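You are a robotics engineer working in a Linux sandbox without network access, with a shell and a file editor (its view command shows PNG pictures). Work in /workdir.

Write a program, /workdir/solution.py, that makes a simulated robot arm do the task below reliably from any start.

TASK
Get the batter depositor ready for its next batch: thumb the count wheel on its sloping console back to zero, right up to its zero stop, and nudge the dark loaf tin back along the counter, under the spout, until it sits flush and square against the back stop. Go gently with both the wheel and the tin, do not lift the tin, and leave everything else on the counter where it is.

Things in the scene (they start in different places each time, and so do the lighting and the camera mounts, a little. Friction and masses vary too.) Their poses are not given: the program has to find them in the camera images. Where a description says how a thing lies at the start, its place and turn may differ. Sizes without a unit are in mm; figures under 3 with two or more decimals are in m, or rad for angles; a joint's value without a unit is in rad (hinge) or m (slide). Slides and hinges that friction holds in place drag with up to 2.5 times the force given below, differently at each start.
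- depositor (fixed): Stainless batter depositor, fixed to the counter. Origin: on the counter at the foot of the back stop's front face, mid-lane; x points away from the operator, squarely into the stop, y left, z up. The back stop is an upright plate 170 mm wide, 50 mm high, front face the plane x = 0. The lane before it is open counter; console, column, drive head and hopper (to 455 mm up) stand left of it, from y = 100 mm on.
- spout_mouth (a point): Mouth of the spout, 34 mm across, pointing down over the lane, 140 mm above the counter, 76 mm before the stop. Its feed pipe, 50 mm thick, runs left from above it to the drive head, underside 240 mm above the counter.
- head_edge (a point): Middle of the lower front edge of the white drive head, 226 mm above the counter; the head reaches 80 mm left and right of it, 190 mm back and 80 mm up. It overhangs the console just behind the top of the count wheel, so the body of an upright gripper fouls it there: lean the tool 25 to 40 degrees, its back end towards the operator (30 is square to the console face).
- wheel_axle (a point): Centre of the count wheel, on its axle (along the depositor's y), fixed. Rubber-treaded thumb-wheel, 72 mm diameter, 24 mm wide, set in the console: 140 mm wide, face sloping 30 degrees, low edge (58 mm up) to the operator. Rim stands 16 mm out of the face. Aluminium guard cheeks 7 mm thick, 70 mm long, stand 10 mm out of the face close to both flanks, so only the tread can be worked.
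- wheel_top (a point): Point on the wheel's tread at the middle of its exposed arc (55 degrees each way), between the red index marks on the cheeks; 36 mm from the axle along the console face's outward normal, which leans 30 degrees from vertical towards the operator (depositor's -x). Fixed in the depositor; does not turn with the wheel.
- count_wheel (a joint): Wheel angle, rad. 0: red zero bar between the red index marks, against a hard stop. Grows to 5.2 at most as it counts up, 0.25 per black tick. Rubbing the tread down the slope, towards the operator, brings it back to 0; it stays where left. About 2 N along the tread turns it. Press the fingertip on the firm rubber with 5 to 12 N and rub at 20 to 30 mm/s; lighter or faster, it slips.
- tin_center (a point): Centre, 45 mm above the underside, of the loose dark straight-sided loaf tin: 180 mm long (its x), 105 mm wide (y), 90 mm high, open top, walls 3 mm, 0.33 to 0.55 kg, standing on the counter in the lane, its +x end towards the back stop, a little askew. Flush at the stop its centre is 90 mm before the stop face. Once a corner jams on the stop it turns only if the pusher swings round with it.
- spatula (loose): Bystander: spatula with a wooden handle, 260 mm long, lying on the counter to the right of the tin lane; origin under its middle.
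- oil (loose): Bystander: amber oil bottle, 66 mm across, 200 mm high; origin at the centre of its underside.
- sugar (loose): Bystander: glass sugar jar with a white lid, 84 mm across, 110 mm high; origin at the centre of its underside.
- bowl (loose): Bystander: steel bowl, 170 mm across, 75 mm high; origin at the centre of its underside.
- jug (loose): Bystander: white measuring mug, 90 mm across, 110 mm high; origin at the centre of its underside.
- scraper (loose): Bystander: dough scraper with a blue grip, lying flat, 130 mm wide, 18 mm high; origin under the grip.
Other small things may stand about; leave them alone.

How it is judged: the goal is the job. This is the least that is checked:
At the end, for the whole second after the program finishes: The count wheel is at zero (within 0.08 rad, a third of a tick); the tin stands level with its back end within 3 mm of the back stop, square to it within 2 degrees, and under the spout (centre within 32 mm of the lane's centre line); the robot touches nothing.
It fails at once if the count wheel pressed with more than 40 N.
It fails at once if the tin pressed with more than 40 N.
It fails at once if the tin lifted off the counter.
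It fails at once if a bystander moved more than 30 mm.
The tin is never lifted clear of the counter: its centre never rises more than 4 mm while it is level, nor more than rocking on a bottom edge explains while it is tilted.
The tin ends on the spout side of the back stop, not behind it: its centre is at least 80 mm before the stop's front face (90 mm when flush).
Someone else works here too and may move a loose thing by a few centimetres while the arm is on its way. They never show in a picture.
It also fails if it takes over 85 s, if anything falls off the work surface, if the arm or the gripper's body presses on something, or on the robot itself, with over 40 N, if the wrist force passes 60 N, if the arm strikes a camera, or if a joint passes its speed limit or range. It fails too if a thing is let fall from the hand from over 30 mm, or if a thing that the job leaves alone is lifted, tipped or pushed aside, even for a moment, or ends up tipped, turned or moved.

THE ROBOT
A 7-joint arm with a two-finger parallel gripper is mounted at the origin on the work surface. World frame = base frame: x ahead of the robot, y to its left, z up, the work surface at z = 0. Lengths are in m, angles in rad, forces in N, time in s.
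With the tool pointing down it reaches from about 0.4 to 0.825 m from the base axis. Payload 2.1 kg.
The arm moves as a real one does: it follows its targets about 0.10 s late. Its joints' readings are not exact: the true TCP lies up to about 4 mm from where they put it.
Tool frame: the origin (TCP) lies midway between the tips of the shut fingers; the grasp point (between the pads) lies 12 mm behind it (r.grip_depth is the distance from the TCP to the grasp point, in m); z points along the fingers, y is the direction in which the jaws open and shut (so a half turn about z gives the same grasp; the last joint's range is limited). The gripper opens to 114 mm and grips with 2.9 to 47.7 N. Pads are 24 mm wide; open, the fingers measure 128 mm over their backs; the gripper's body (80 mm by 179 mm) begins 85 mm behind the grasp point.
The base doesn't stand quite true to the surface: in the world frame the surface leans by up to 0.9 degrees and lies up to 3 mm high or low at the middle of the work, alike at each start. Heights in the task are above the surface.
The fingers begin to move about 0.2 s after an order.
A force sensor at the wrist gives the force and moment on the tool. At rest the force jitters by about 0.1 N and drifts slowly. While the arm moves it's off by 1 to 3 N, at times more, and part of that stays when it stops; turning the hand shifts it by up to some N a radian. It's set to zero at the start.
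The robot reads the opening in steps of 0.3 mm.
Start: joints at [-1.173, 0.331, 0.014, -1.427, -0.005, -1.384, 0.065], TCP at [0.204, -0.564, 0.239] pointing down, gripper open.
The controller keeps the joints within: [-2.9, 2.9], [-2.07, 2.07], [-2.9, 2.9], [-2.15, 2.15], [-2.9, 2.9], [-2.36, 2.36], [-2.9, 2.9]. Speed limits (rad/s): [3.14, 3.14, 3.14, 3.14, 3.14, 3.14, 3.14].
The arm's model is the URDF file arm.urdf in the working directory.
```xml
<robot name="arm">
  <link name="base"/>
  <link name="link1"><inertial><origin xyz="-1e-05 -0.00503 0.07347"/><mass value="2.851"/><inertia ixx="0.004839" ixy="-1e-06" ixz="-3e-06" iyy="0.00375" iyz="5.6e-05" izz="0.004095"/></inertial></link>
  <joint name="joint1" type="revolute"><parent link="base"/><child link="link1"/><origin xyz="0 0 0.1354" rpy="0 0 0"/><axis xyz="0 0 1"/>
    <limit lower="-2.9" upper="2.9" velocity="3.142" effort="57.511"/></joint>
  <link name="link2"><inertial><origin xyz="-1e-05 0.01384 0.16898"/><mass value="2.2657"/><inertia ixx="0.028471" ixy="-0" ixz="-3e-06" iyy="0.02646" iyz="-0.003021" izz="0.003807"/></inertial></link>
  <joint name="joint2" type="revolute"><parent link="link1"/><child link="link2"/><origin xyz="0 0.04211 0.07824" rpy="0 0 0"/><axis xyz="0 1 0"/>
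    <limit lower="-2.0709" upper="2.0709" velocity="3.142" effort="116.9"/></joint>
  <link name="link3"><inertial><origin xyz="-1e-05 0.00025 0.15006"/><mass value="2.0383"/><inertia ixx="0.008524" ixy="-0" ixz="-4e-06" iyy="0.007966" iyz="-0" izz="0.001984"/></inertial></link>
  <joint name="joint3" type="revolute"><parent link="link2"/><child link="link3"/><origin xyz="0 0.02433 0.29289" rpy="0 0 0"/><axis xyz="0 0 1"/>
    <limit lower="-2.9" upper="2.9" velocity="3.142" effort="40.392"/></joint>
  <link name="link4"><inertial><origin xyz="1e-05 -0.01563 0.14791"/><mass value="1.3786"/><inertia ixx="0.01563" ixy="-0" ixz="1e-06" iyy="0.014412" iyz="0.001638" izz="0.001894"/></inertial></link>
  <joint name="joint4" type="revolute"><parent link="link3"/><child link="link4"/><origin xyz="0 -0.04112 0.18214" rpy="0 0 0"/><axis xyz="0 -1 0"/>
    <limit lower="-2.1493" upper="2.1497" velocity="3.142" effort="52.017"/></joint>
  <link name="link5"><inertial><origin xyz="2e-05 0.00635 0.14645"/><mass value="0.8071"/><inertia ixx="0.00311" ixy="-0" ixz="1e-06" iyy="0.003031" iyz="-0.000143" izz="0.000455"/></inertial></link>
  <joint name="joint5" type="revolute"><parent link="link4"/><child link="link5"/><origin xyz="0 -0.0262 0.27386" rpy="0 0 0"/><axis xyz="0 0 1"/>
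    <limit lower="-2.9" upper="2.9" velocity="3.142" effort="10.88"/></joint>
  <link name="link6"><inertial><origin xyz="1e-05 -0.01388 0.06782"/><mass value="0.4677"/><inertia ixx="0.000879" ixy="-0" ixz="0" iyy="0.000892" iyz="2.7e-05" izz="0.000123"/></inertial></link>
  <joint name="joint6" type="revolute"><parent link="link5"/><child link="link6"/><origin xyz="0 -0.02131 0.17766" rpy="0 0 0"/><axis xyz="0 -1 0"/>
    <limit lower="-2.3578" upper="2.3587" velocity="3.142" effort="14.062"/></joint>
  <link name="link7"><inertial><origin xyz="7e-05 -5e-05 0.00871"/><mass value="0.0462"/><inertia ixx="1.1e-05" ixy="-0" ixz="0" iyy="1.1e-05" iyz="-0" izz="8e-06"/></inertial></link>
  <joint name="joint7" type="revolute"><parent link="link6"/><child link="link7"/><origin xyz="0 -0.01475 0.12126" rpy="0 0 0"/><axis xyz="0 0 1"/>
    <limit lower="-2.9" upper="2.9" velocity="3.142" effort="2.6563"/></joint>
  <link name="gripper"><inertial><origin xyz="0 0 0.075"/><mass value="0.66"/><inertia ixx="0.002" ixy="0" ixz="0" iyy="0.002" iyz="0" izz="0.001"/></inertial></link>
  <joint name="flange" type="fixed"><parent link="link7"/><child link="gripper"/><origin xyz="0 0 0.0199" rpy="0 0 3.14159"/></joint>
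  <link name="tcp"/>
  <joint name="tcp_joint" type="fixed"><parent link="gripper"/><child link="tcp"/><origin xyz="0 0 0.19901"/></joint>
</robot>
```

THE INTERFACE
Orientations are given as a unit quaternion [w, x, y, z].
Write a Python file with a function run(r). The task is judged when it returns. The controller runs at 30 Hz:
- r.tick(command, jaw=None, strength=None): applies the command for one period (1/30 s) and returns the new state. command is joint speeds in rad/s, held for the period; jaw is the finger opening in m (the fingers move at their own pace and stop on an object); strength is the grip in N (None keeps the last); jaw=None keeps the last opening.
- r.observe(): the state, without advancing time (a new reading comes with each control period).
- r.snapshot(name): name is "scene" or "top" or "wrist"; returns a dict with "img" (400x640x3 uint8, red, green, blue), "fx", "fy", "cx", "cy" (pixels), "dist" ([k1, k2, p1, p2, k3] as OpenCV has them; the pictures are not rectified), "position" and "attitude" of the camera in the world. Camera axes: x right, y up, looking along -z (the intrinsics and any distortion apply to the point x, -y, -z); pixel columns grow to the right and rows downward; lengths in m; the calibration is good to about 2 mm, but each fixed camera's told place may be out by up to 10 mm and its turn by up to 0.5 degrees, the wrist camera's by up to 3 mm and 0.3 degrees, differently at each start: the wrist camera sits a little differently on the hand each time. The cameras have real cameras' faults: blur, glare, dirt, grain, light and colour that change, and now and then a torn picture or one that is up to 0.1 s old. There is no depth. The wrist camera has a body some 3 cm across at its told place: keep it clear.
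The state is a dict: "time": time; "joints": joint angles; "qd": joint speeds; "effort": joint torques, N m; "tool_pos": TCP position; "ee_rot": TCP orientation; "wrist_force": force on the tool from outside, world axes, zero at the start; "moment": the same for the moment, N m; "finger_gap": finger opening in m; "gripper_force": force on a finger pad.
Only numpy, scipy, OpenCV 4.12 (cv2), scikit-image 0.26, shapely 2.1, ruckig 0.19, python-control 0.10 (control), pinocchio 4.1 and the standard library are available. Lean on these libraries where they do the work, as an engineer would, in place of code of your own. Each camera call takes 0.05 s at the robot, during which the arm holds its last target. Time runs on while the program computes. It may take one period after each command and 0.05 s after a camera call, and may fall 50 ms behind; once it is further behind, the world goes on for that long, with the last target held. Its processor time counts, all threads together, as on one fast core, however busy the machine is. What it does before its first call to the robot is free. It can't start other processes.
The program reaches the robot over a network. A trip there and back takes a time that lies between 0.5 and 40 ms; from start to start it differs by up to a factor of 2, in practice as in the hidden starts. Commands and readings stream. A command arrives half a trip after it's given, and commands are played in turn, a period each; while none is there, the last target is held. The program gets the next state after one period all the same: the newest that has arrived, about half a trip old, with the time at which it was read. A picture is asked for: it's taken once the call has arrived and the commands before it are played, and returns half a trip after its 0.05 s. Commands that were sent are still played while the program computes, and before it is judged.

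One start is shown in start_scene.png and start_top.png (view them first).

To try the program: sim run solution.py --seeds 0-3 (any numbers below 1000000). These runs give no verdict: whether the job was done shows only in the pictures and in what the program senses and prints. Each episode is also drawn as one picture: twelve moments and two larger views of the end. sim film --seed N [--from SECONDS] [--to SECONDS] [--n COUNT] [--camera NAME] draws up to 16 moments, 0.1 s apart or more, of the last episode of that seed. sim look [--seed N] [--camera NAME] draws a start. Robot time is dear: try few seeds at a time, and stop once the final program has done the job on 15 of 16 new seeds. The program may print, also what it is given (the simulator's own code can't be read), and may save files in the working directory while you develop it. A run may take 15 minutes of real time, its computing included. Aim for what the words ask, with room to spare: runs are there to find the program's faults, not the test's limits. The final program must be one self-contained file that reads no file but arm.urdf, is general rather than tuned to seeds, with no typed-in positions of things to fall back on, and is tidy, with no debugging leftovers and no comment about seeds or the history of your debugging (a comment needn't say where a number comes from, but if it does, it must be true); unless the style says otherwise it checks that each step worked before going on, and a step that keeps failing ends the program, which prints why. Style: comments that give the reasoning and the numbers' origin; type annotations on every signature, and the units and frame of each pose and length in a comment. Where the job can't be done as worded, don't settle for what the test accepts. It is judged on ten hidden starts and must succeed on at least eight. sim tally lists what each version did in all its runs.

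View /workdir/start_scene.png

View /workdir/start_top.png

```bash
cd /workdir; ls -la; sim --help; cat arm.urdf | head -50; nproc; python -V
```

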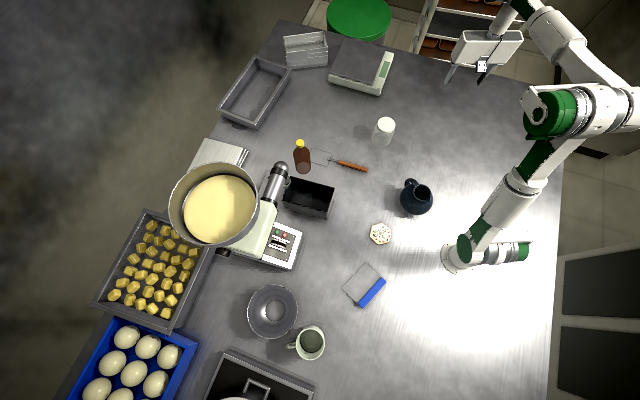

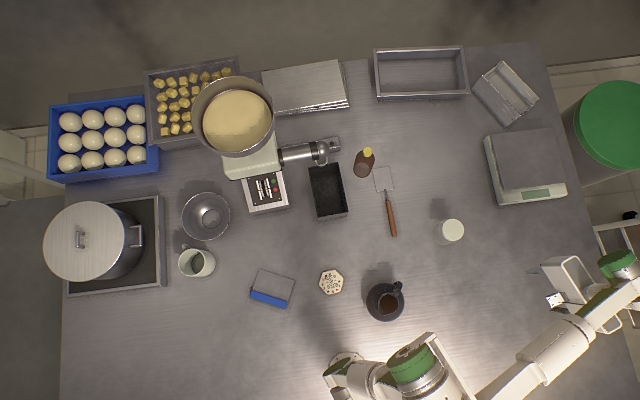

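```text
total 644
drwxr-xr-x  3 agent agent   4096 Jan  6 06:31 .
drwxr-xr-x 23 root  root    4096 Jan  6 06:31 ..
-rw-r--r--  1 agent agent   3466 Jan  1  1970 arm.urdf
drwxr-xr-x  2 agent agent   4096 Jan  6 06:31 pics
-rw-r--r--  1 agent agent 316479 Jan  1  1970 start_scene.png
-rw-r--r--  1 agent agent 323474 Jan  1  1970 start_top.png
usage: sim [-h] {run,look,film,tally} ...

positional arguments:
  {run,look,film,tally}

options:
  -h, --help            show this help message and exit
<robot name="arm">
  <link name="base"/>
  <link name="link1"><inertial><origin xyz="-1e-05 -0.00503 0.07347"/><mass value="2.851"/><inertia ixx="0.004839" ixy="-1e-06" ixz="-3e-06" iyy="0.00375" iyz="5.6e-05" izz="0.004095"/></inertial></link>
  <joint name="joint1" type="revolute"><parent link="base"/><child link="link1"/><origin xyz="0 0 0.1354" rpy="0 0 0"/><axis xyz="0 0 1"/>
    <limit lower="-2.9" upper="2.9" velocity="3.142" effort="57.511"/></joint>
  <link name="link2"><inertial><origin xyz="-1e-05 0.01384 0.16898"/><mass value="2.2657"/><inertia ixx="0.028471" ixy="-0" ixz="-3e-06" iyy="0.02646" iyz="-0.003021" izz="0.003807"/></inertial></link>
  <joint name="joint2" type="revolute"><parent link="link1"/><child link="link2"/><origin xyz="0 0.04211 0.07824" rpy="0 0 0"/><axis xyz="0 1 0"/>
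    <limit lower="-2.0709" upper="2.0709" velocity="3.142" effort="116.9"/></joint>
  <link name="link3"><inertial><origin xyz="-1e-05 0.00025 0.15006"/><mass value="2.0383"/><inertia ixx="0.008524" ixy="-0" ixz="-4e-06" iyy="0.007966" iyz="-0" izz="0.001984"/></inertial></link>
  <joint name="joint3" type="revolute"><parent link="link2"/><child link="link3"/><origin xyz="0 0.02433 0.29289" rpy="0 0 0"/><axis xyz="0 0 1"/>
    <limit lower="-2.9" upper="2.9" velocity="3.142" effort="40.392"/></joint>
  <link name="link4"><inertial><origin xyz="1e-05 -0.01563 0.14791"/><mass value="1.3786"/><inertia ixx="0.01563" ixy="-0" ixz="1e-06" iyy="0.014412" iyz="0.001638" izz="0.001894"/></inertial></link>
  <joint name="joint4" type="revolute"><parent link="link3"/><child link="link4"/><origin xyz="0 -0.04112 0.18214" rpy="0 0 0"/><axis xyz="0 -1 0"/>
    <limit lower="-2.1493" upper="2.1497" velocity="3.142" effort="52.017"/></joint>
  <link name="link5"><inertial><origin xyz="2e-05 0.00635 0.14645"/><mass value="0.8071"/><inertia ixx="0.00311" ixy="-0" ixz="1e-06" iyy="0.003031" iyz="-0.000143" izz="0.000455"/></inertial></link>
  <joint name="joint5" type="revolute"><parent link="link4"/><child link="link5"/><origin xyz="0 -0.0262 0.27386" rpy="0 0 0"/><axis xyz="0 0 1"/>
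    <limit lower="-2.9" upper="2.9" velocity="3.142" effort="10.88"/></joint>
  <link name="link6"><inertial><origin xyz="1e-05 -0.01388 0.06782"/><mass value="0.4677"/><inertia ixx="0.000879" ixy="-0" ixz="0" iyy="0.000892" iyz="2.7e-05" izz="0.000123"/></inertial></link>
  <joint name="joint6" type="revolute"><parent link="link5"/><child link="link6"/><origin xyz="0 -0.02131 0.17766" rpy="0 0 0"/><axis xyz="0 -1 0"/>
    <limit lower="-2.3578" upper="2.3587" velocity="3.142" effort="14.062"/></joint>
  <link name="link7"><inertial><origin xyz="7e-05 -5e-05 0.00871"/><mass value="0.0462"/><inertia ixx="1.1e-05" ixy="-0" ixz="0" iyy="1.1e-05" iyz="-0" izz="8e-06"/></inertial></link>
  <joint name="joint7" type="revolute"><parent link="link6"/><child link="link7"/><origin xyz="0 -0.01475 0.12126" rpy="0 0 0"/><axis xyz="0 0 1"/>
    <limit lower="-2.9" upper="2.9" velocity="3.142" effort="2.6563"/></joint>
  <link name="gripper"><inertial><origin xyz="0 0 0.075"/><mass value="0.66"/><inertia ixx="0.002" ixy="0" ixz="0" iyy="0.002" iyz="0" izz="0.001"/></inertial></link>
  <joint name="flange" type="fixed"><parent link="link7"/><child link="gripper"/><origin xyz="0 0 0.0199" rpy="0 0 3.14159"/></joint>
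  <link name="tcp"/>
  <joint name="tcp_joint" type="fixed"><parent link="gripper"/><child link="tcp"/><origin xyz="0 0 0.19901"/></joint>
</robot>4
Python 3.13.15
```

```bash
cd /workdir; for c in run look film tally; do sim $c --help; done; ls pics; python -c "
import cv2
for n in ['scene','top']:
    im=cv2.imread(f'start_{n}.png'); 
    c=im[120:300,150:400] if n=='scene' else im[70:250,170:420]
    cv2.imwrite(f'/tmp/{n}.png',cv2.resize(c,None,fx=5,fy=5,interpolation=cv2.INTER_CUBIC))
"
```

View /tmp/top.png

View /tmp/scene.png

```text
usage: sim run [-h] [--seeds SEEDS] [--film] program

positional arguments:
  program

options:
  -h, --help     show this help message and exit
  --seeds SEEDS
  --film
usage: sim look [-h] [--seed SEED] [--camera CAMERA]

options:
  -h, --help       show this help message and exit
  --seed SEED
  --camera CAMERA
usage: sim film [-h] [--seed SEED] [--from START] [--to STOP] [--n N]
                [--camera CAMERA]

options:
  -h, --help       show this help message and exit
  --seed SEED
  --from START
  --to STOP
  --n N
  --camera CAMERA
usage: sim tally [-h] [program]

positional arguments:
  program

options:
  -h, --help  show this help message and exit
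```

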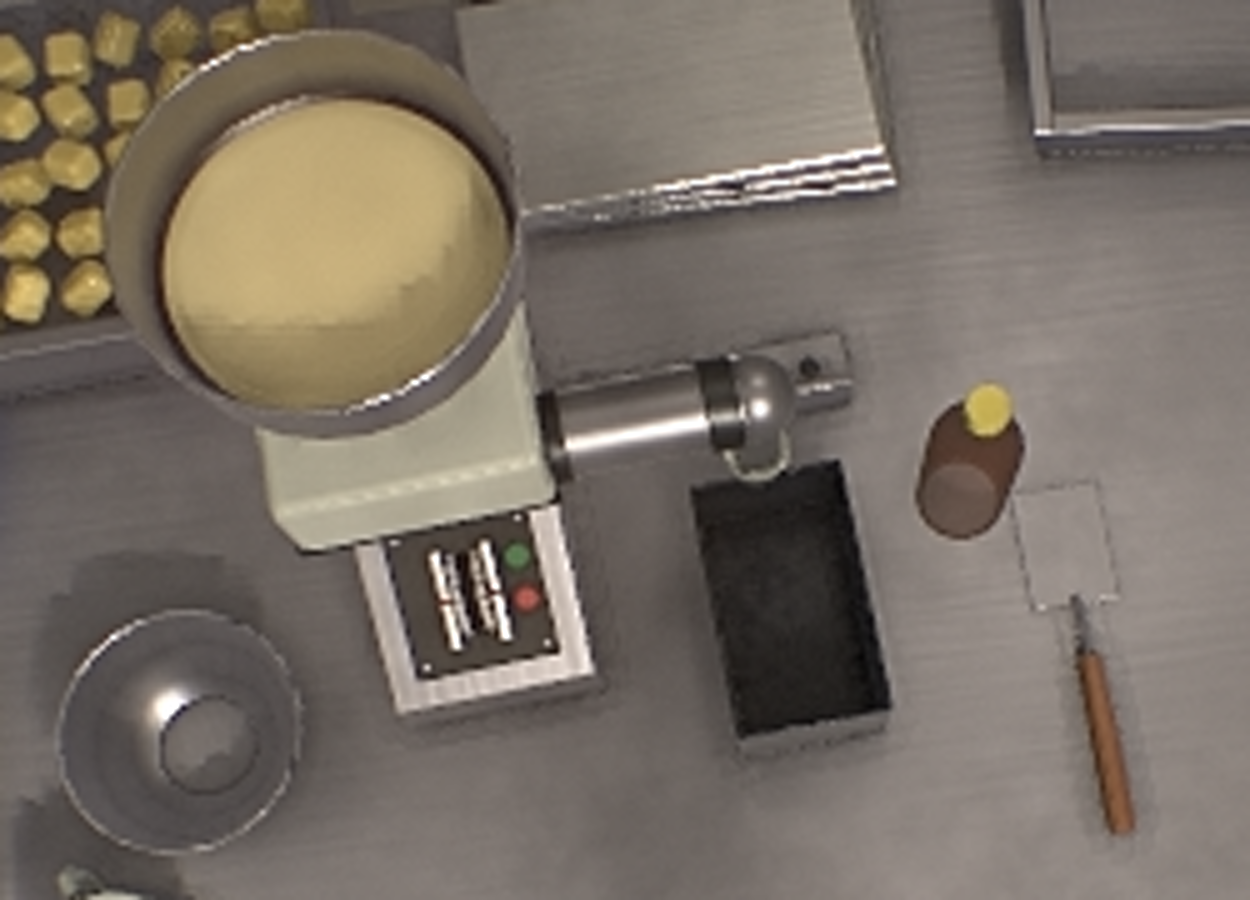

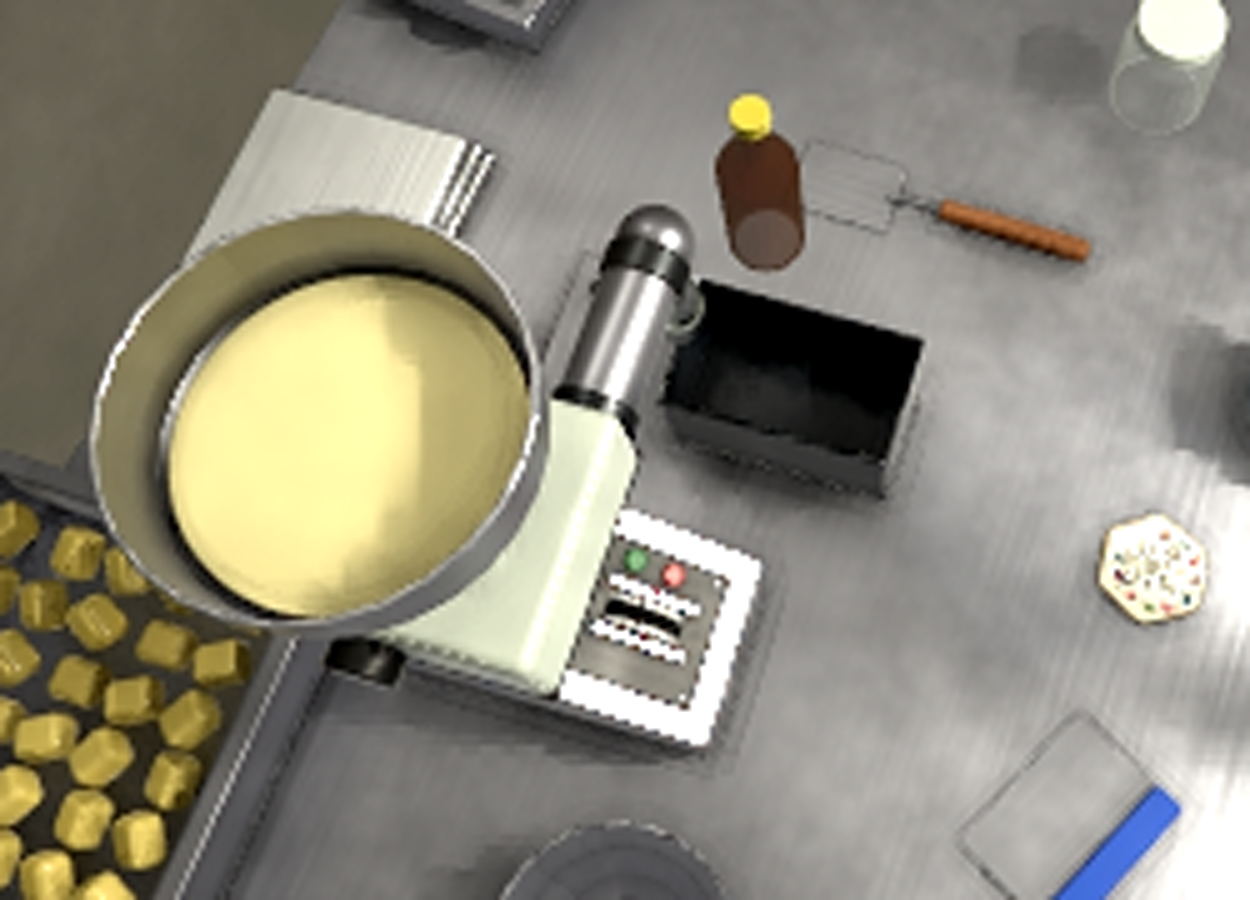

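```bash
cd /workdir; for s in 1 2 3 4 5 6; do sim look --seed $s --camera top; done; sim look --seed 1 --camera wrist; sim look --seed 1; ls pics
```

```text
picture: /workdir/pics/look_1.png
picture: /workdir/pics/look_2.png
picture: /workdir/pics/look_3.png
picture: /workdir/pics/look_4.png
picture: /workdir/pics/look_5.png
picture: /workdir/pics/look_6.png
picture: /workdir/pics/look_7.png
picture: /workdir/pics/look_8.png
look_1.png
look_2.png
look_3.png
look_4.png
look_5.png
look_6.png
look_7.png
look_8.png
```

```bash
cd /workdir; python -c "
import cv2,numpy as np
ims=[cv2.imread(f'pics/look_{i}.png') for i in range(1,9)]
print([i.shape for i in ims])
ims=[cv2.resize(i,(640,400)) for i in ims]
cv2.imwrite('/tmp/m.png',np.vstack([np.hstack(ims[i:i+2]) for i in range(0,8,2)]))
"
```

View /tmp/m.png

```text
[(400, 640, 3), (400, 640, 3), (400, 640, 3), (400, 640, 3), (400, 640, 3), (400, 640, 3), (400, 640, 3), (400, 640, 3)]
```

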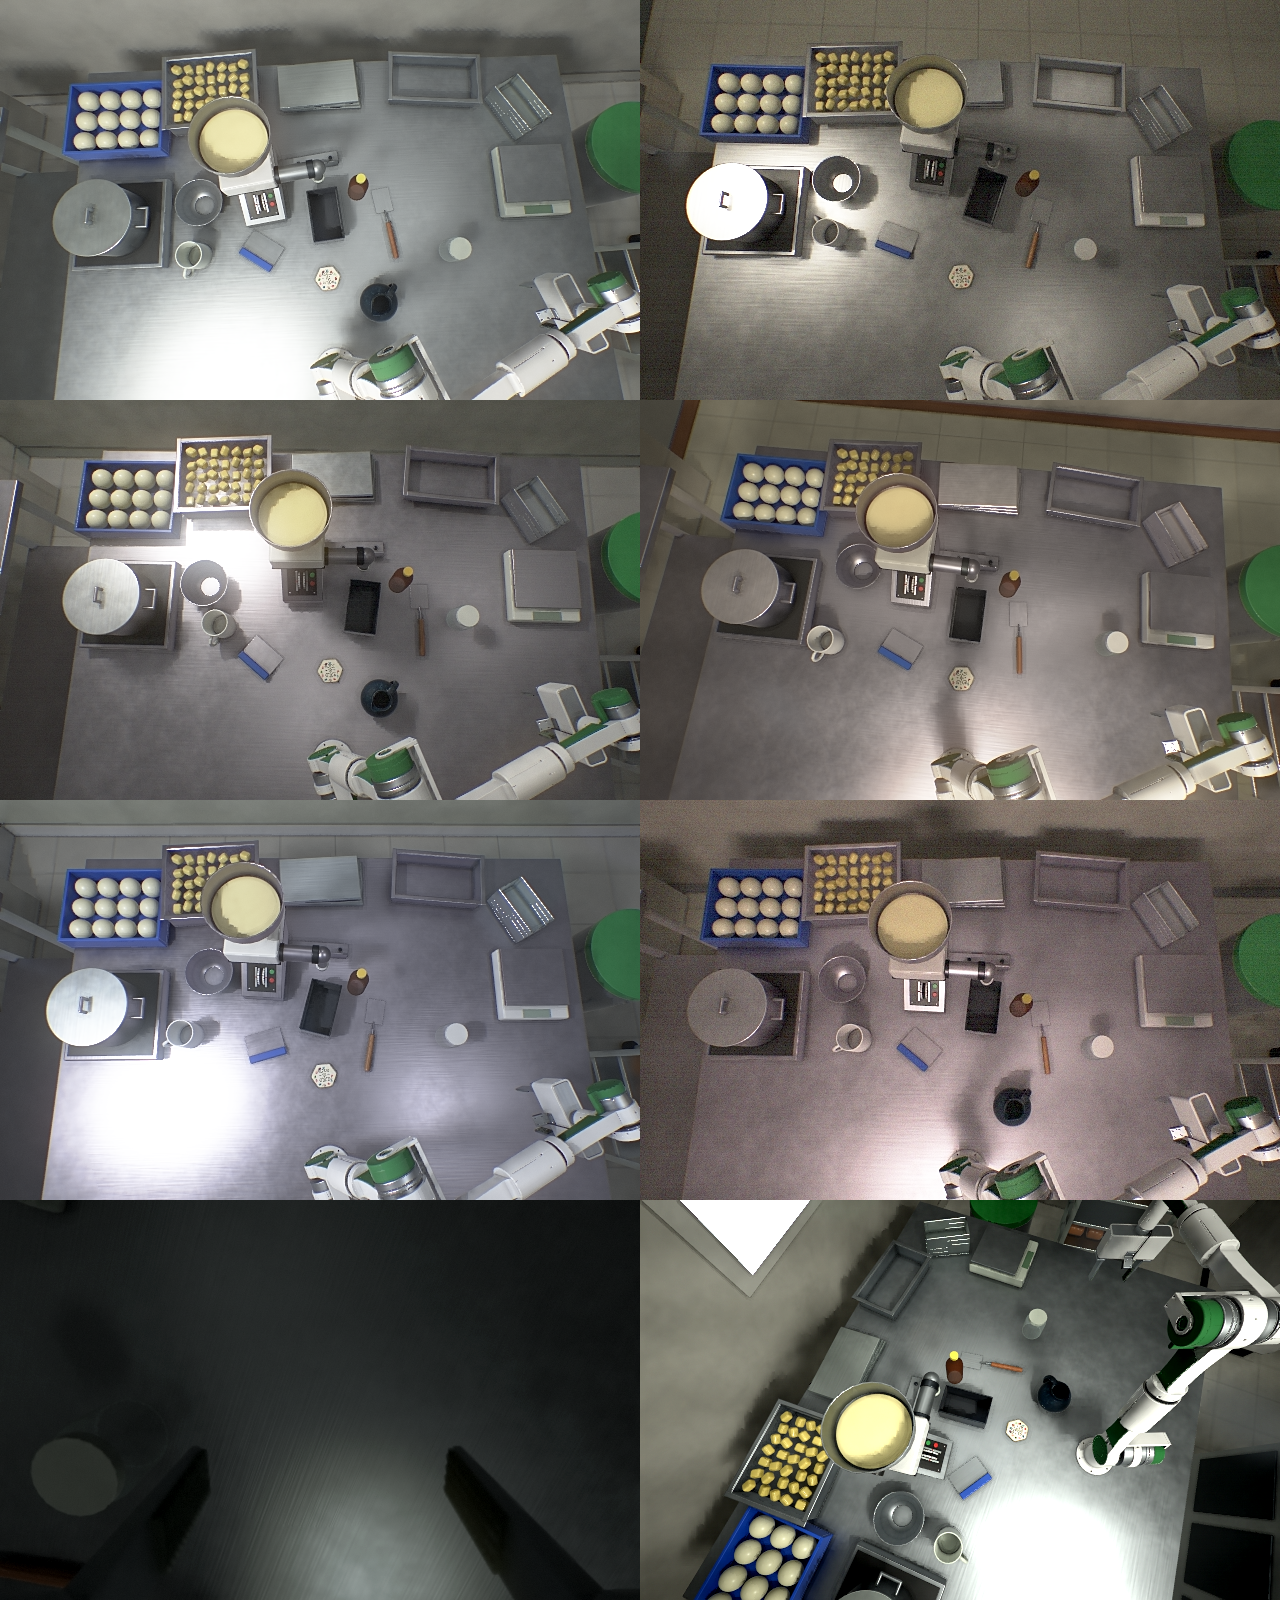

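```bash
mkdir -p /workdir/dev/data; cd /workdir; cat > dev/cap0.py <<'E'
import numpy as np, pickle, time
def run(r):
    s=r.observe(); print(s, r.grip_depth, [a for a in dir(r) if not a.startswith('_')])
    d={'s':s}
    for n in ['top','scene','wrist']:
        d[n]=r.snapshot(n); print(n,{k:v for k,v in d[n].items() if k!='img'})
    pickle.dump(d,open(f'dev/data/c0_{time.time():.0f}.pkl','wb'))
E
time sim run dev/cap0.py --seeds 1; ls dev/data; sim tally
```

```text
seed 1: ran (1.46 s)
  peaks (forces smoothed over 0.04 s; joint_speed as a share of its limit): {'wrist_N': 0.03, 'joint_speed': 0.0}
  printed:
    {'time': 0.0, 'joints': array([-1.17327889e+00,  3.30607195e-01,  1.71972628e-02, -1.42730202e+00,
           -9.68806002e-05, -1.38411548e+00,  6.58210679e-02]), 'qd': array([-0.00114551, -0.00026514,  0.00150703,  0.00170803,  0.0014484 ,
            0.00036327,  0.00124113]), 'effort': array([-2.34050954e-02, -2.36799763e+01, -8.37178546e-01,  1.26205099e+01,
           -3.72834246e-01, -1.41459147e-01,  4.78415293e-02]), 'tool_pos': array([ 0.206766  , -0.56316726,  0.23823479]), 'ee_rot': array([-0.00244554,  0.81883787, -0.57401828,  0.00125846]), 'wrist_force': array([0., 0., 0.]), 'moment': array([ 0.00250125, -0.00572275,  0.00169313]), 'gripper_force': 0.0, 'finger_gap': 0.1134} 0.0115 ['MotionError', 'grip_depth', 'observe', 'snapshot', 'tick']
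    top {'fx': 359.50000000000006, 'fy': 359.11111111111114, 'cx': 327.5388888888889, 'cy': 200.0, 'dist': array([-5.457e-02,  6.415e-02,  2.800e-04, -1.000e-05, -2.073e-02]), 'position': array([0.31687787, 0.00370463, 1.28932657]), 'attitude': array([-0.68815394, -0.07509337,  0.06392473,  0.71883153])}
    scene {'fx': 275.22222222222223, 'fy': 275.22222222222223, 'cx': 319.5, 'cy': 199.5, 'dist': array([-0.0033,  0.0014,  0.    ,  0.    ,  0.    ]), 'position': array([0.43797296, 0.27979725, 1.0507719 ]), 'attitude': array([-0.18720514, -0.0278967 ,  0.14277716,  0.9714889 ])}
    wrist {'fx': 406.5611111111111, 'fy': 406.5611111111111, 'cx': 320.32222222222225, 'cy': 202.72222222222223, 'dist': array([0., 0., 0., 0., 0.]), 'position': array([ 0.23803811, -0.64105782,  0.41665167]), 'attitude': array([-0.17180146,  0.02241969, -0.14169831,  0.97462978])}
1 run
c0_1799217184.pkl
version 1, dev/cap0.py: 1 runs, on seeds 1; peak wrist force 0 N, highest fall 0 mm, largest shift of a thing to be left alone 0 mm
The program as it stands hasn't run.

real	0m4.871s
user	0m0.044s
sys	0m0.000s
```

```bash
cd /workdir; cat > dev/u.py <<'E'
import numpy as np, cv2, pickle
from scipy.spatial.transform import Rotation as Ro
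np.set_printoptions(precision=4,suppress=True,linewidth=160)
def Rq(q): return Ro.from_quat([q[1],q[2],q[3],q[0]]).as_matrix()
class Cam:
    def __init__(s,d):
        s.img=d['img'];s.K=np.array([[d['fx'],0,d['cx']],[0,d['fy'],d['cy']],[0,0,1]]);s.D=np.array(d['dist'],float)
        s.p=np.array(d['position']);s.R=Rq(d['attitude'])@np.diag([1,-1,-1])
    def proj(s,P):
        P=(np.atleast_2d(P)-s.p)@s.R
        return cv2.projectPoints(P,np.zeros(3),np.zeros(3),s.K,s.D)[0][:,0]
    def ray(s,uv):
        x=cv2.undistortPoints(np.array(uv,float).reshape(-1,1,2),s.K,s.D)[:,0]
        v=np.c_[x,np.ones(len(x))]@s.R.T
        return v/np.linalg.norm(v,axis=1)[:,None]
    def hit(s,uv,z):
        v=s.ray(uv); return s.p+v*((z-s.p[2])/v[:,2])[:,None]
def tri(cs,uvs):
    A=np.zeros((3,3));b=np.zeros(3)
    for c,uv in zip(cs,uvs):
        v=c.ray(uv)[0];M=np.eye(3)-np.outer(v,v);A+=M;b+=M@c.p
    return np.linalg.solve(A,b)
E
python - <<'E'
import sys,glob; sys.path.insert(0,'dev')
from u import *
d=pickle.load(open(glob.glob('dev/data/c0*')[0],'rb'))
R=Rq(d['s']['ee_rot']);p=d['s']['tool_pos'];w=Cam(d['wrist'])
print(R);print(R.T@(w.p-p));print(R.T@w.R)
t=Cam(d['top']);s=Cam(d['scene'])
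print(t.hit([[271,197],[272,205]],0.1), t.hit([[326,215]],0.09),t.hit([[379,300]],0.1),t.hit([[327,278]],0.0))
print(tri([t,s],[[271,197],[289,243]]))
cv2.imwrite('/tmp/a.png',np.hstack([d['top']['img'],d['scene']['img']])[...,::-1])
E
```

```text
[[ 0.341  -0.94    0.0049]
 [-0.9401 -0.341   0.0026]
 [-0.0007 -0.0054 -1.    ]]
[ 0.0838 -0.0038 -0.1785]
[[ 0.0003 -0.9591 -0.2832]
 [ 1.      0.0001  0.0005]
 [-0.0005 -0.2832  0.9591]]
[[0.5737 0.2089 0.1   ]
 [0.5459 0.2058 0.1   ]] [[0.5051 0.025  0.09  ]] [[ 0.2205 -0.1334  0.1   ]] [[0.2951 0.0323 0.    ]]
[0.5739 0.2029 0.1278]
```

```bash
cd /workdir; cat > dev/ws.py <<'E'
import sys; sys.path.insert(0,'dev')
from u import *
import pinocchio as pin
from scipy.optimize import least_squares
m=pin.buildModelFromUrdf('arm.urdf');D=m.createData();f=m.getFrameId('tcp')
def fk(q):
    pin.framesForwardKinematics(m,D,q);return D.oMf[f].translation.copy(),D.oMf[f].rotation.copy()
def tool(yaw,lean,spin=0):
    s,c=np.sin(lean),np.cos(lean)
    R=np.array([[c,0,s],[0,-1,0],[s,0,-c]])
    return Ro.from_euler('z',yaw).as_matrix()@R@Ro.from_euler('z',spin).as_matrix()
lim=np.array([2.9,2.07,2.9,2.15,2.9,2.36,2.9])-0.03
def ik(p,R,q0,w=1e-3):
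    def r(q):
        a,b=fk(q);return np.r_[a-p,0.3*pin.log3(b@R.T),w*(q-q0)]
    s=least_squares(r,np.clip(q0,-lim+1e-3,lim-1e-3),bounds=(-lim,lim));return s.x,np.linalg.norm(s.fun[:6])
if __name__=='__main__':
  for q3 in [0,0.6,-0.6,1.2,-1.2]:
    for lean in [-15,-8,0,10,20,30]:
        q=np.array([-q3*.7,0.3,q3,-1.8,0,-1.0,0]);last=None
        for x in np.arange(0.65,0.2,-0.005):
            q,e=ik(np.array([x,0,0.035]),tool(0,np.radians(lean)),q,1e-3)
            if e>3e-4:break
            last=(x,q)
        print(q3,lean,round(last[0],3),last[1])
E
python dev/ws.py
python - <<'E'
import sys,glob; sys.path.insert(0,'/workdir/dev')
from u import *
d=pickle.load(open(glob.glob('/workdir/dev/data/c0*')[0],'rb'))
t=Cam(d['top'])
print(t.hit([[329,238],[322,189]],0.09), t.hit([[338,155]],0.05))
E
```

```text
0 -15 0.26 [ 1.0577  1.2123 -1.5571 -2.12    1.0434 -1.5144 -1.0015]
0 -8 0.3 [ 1.1304  0.8566 -1.3913 -2.12    0.8846 -1.1979 -0.7348]
0 0 0.34 [ 1.1054  1.0745 -1.5366 -2.12    1.1523 -1.2933 -0.9466]
0 10 0.4 [ 1.1288  0.9197 -1.4501 -2.12    1.1859 -1.0488 -0.9041]
0 20 0.46 [ 1.0986  0.9652 -1.446  -2.12    1.4082 -0.9747 -1.0392]
0 30 0.525 [ 0.9974  0.6521 -1.1498 -2.12    1.3971 -0.5381 -1.0954]
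0.6 -15 0.26 [ 1.0577  1.2123 -1.5571 -2.12    1.0434 -1.5144 -1.0015]
0.6 -8 0.3 [ 1.1304  0.8566 -1.3913 -2.12    0.8846 -1.1979 -0.7348]
0.6 0 0.34 [ 1.1054  1.0745 -1.5366 -2.12    1.1523 -1.2933 -0.9466]
0.6 10 0.4 [ 1.1288  0.9197 -1.4501 -2.12    1.1859 -1.0488 -0.9041]
0.6 20 0.46 [ 1.0986  0.9652 -1.446  -2.12    1.4082 -0.9747 -1.0392]
0.6 30 0.525 [ 0.9974  0.6521 -1.1498 -2.12    1.3971 -0.5381 -1.0954]
-0.6 -15 0.26 [ 1.0577  1.2123 -1.5571 -2.12    1.0434 -1.5144 -1.0015]
-0.6 -8 0.3 [ 1.1304  0.8566 -1.3913 -2.12    0.8846 -1.1979 -0.7348]
-0.6 0 0.34 [ 1.1054  1.0745 -1.5366 -2.12    1.1523 -1.2933 -0.9466]
-0.6 10 0.4 [ 1.1288  0.9197 -1.4501 -2.12    1.1859 -1.0488 -0.9041]
-0.6 20 0.46 [ 1.0986  0.9652 -1.446  -2.12    1.4082 -0.9747 -1.0392]
-0.6 30 0.525 [ 0.9974  0.6521 -1.1498 -2.12    1.3971 -0.5381 -1.0954]
1.2 -15 0.26 [ 1.0577  1.2123 -1.5571 -2.12    1.0434 -1.5144 -1.0015]
1.2 -8 0.3 [ 1.1304  0.8566 -1.3913 -2.12    0.8846 -1.1979 -0.7348]
1.2 0 0.34 [ 1.1054  1.0745 -1.5366 -2.12    1.1523 -1.2933 -0.9466]
1.2 10 0.4 [ 1.1288  0.9197 -1.4501 -2.12    1.1859 -1.0488 -0.9041]
1.2 20 0.46 [ 1.0986  0.9652 -1.446  -2.12    1.4082 -0.9747 -1.0392]
1.2 30 0.525 [ 0.9974  0.6521 -1.1498 -2.12    1.3971 -0.5381 -1.0954]
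-1.2 -15 0.26 [ 1.0577  1.2123 -1.5571 -2.12    1.0434 -1.5144 -1.0015]
-1.2 -8 0.3 [ 1.1304  0.8566 -1.3913 -2.12    0.8846 -1.1979 -0.7348]
-1.2 0 0.34 [ 1.1054  1.0745 -1.5366 -2.12    1.1523 -1.2933 -0.9466]
-1.2 10 0.4 [ 1.1288  0.9197 -1.4501 -2.12    1.1859 -1.0488 -0.9041]
-1.2 20 0.46 [ 1.0986  0.9652 -1.446  -2.12    1.4082 -0.9747 -1.0392]
-1.2 30 0.525 [ 0.9974  0.6521 -1.1498 -2.12    1.3971 -0.5381 -1.0954]
[[0.4271 0.0182 0.09  ]
 [0.5958 0.0351 0.09  ]] [[ 0.7284 -0.0264  0.05  ]]
```

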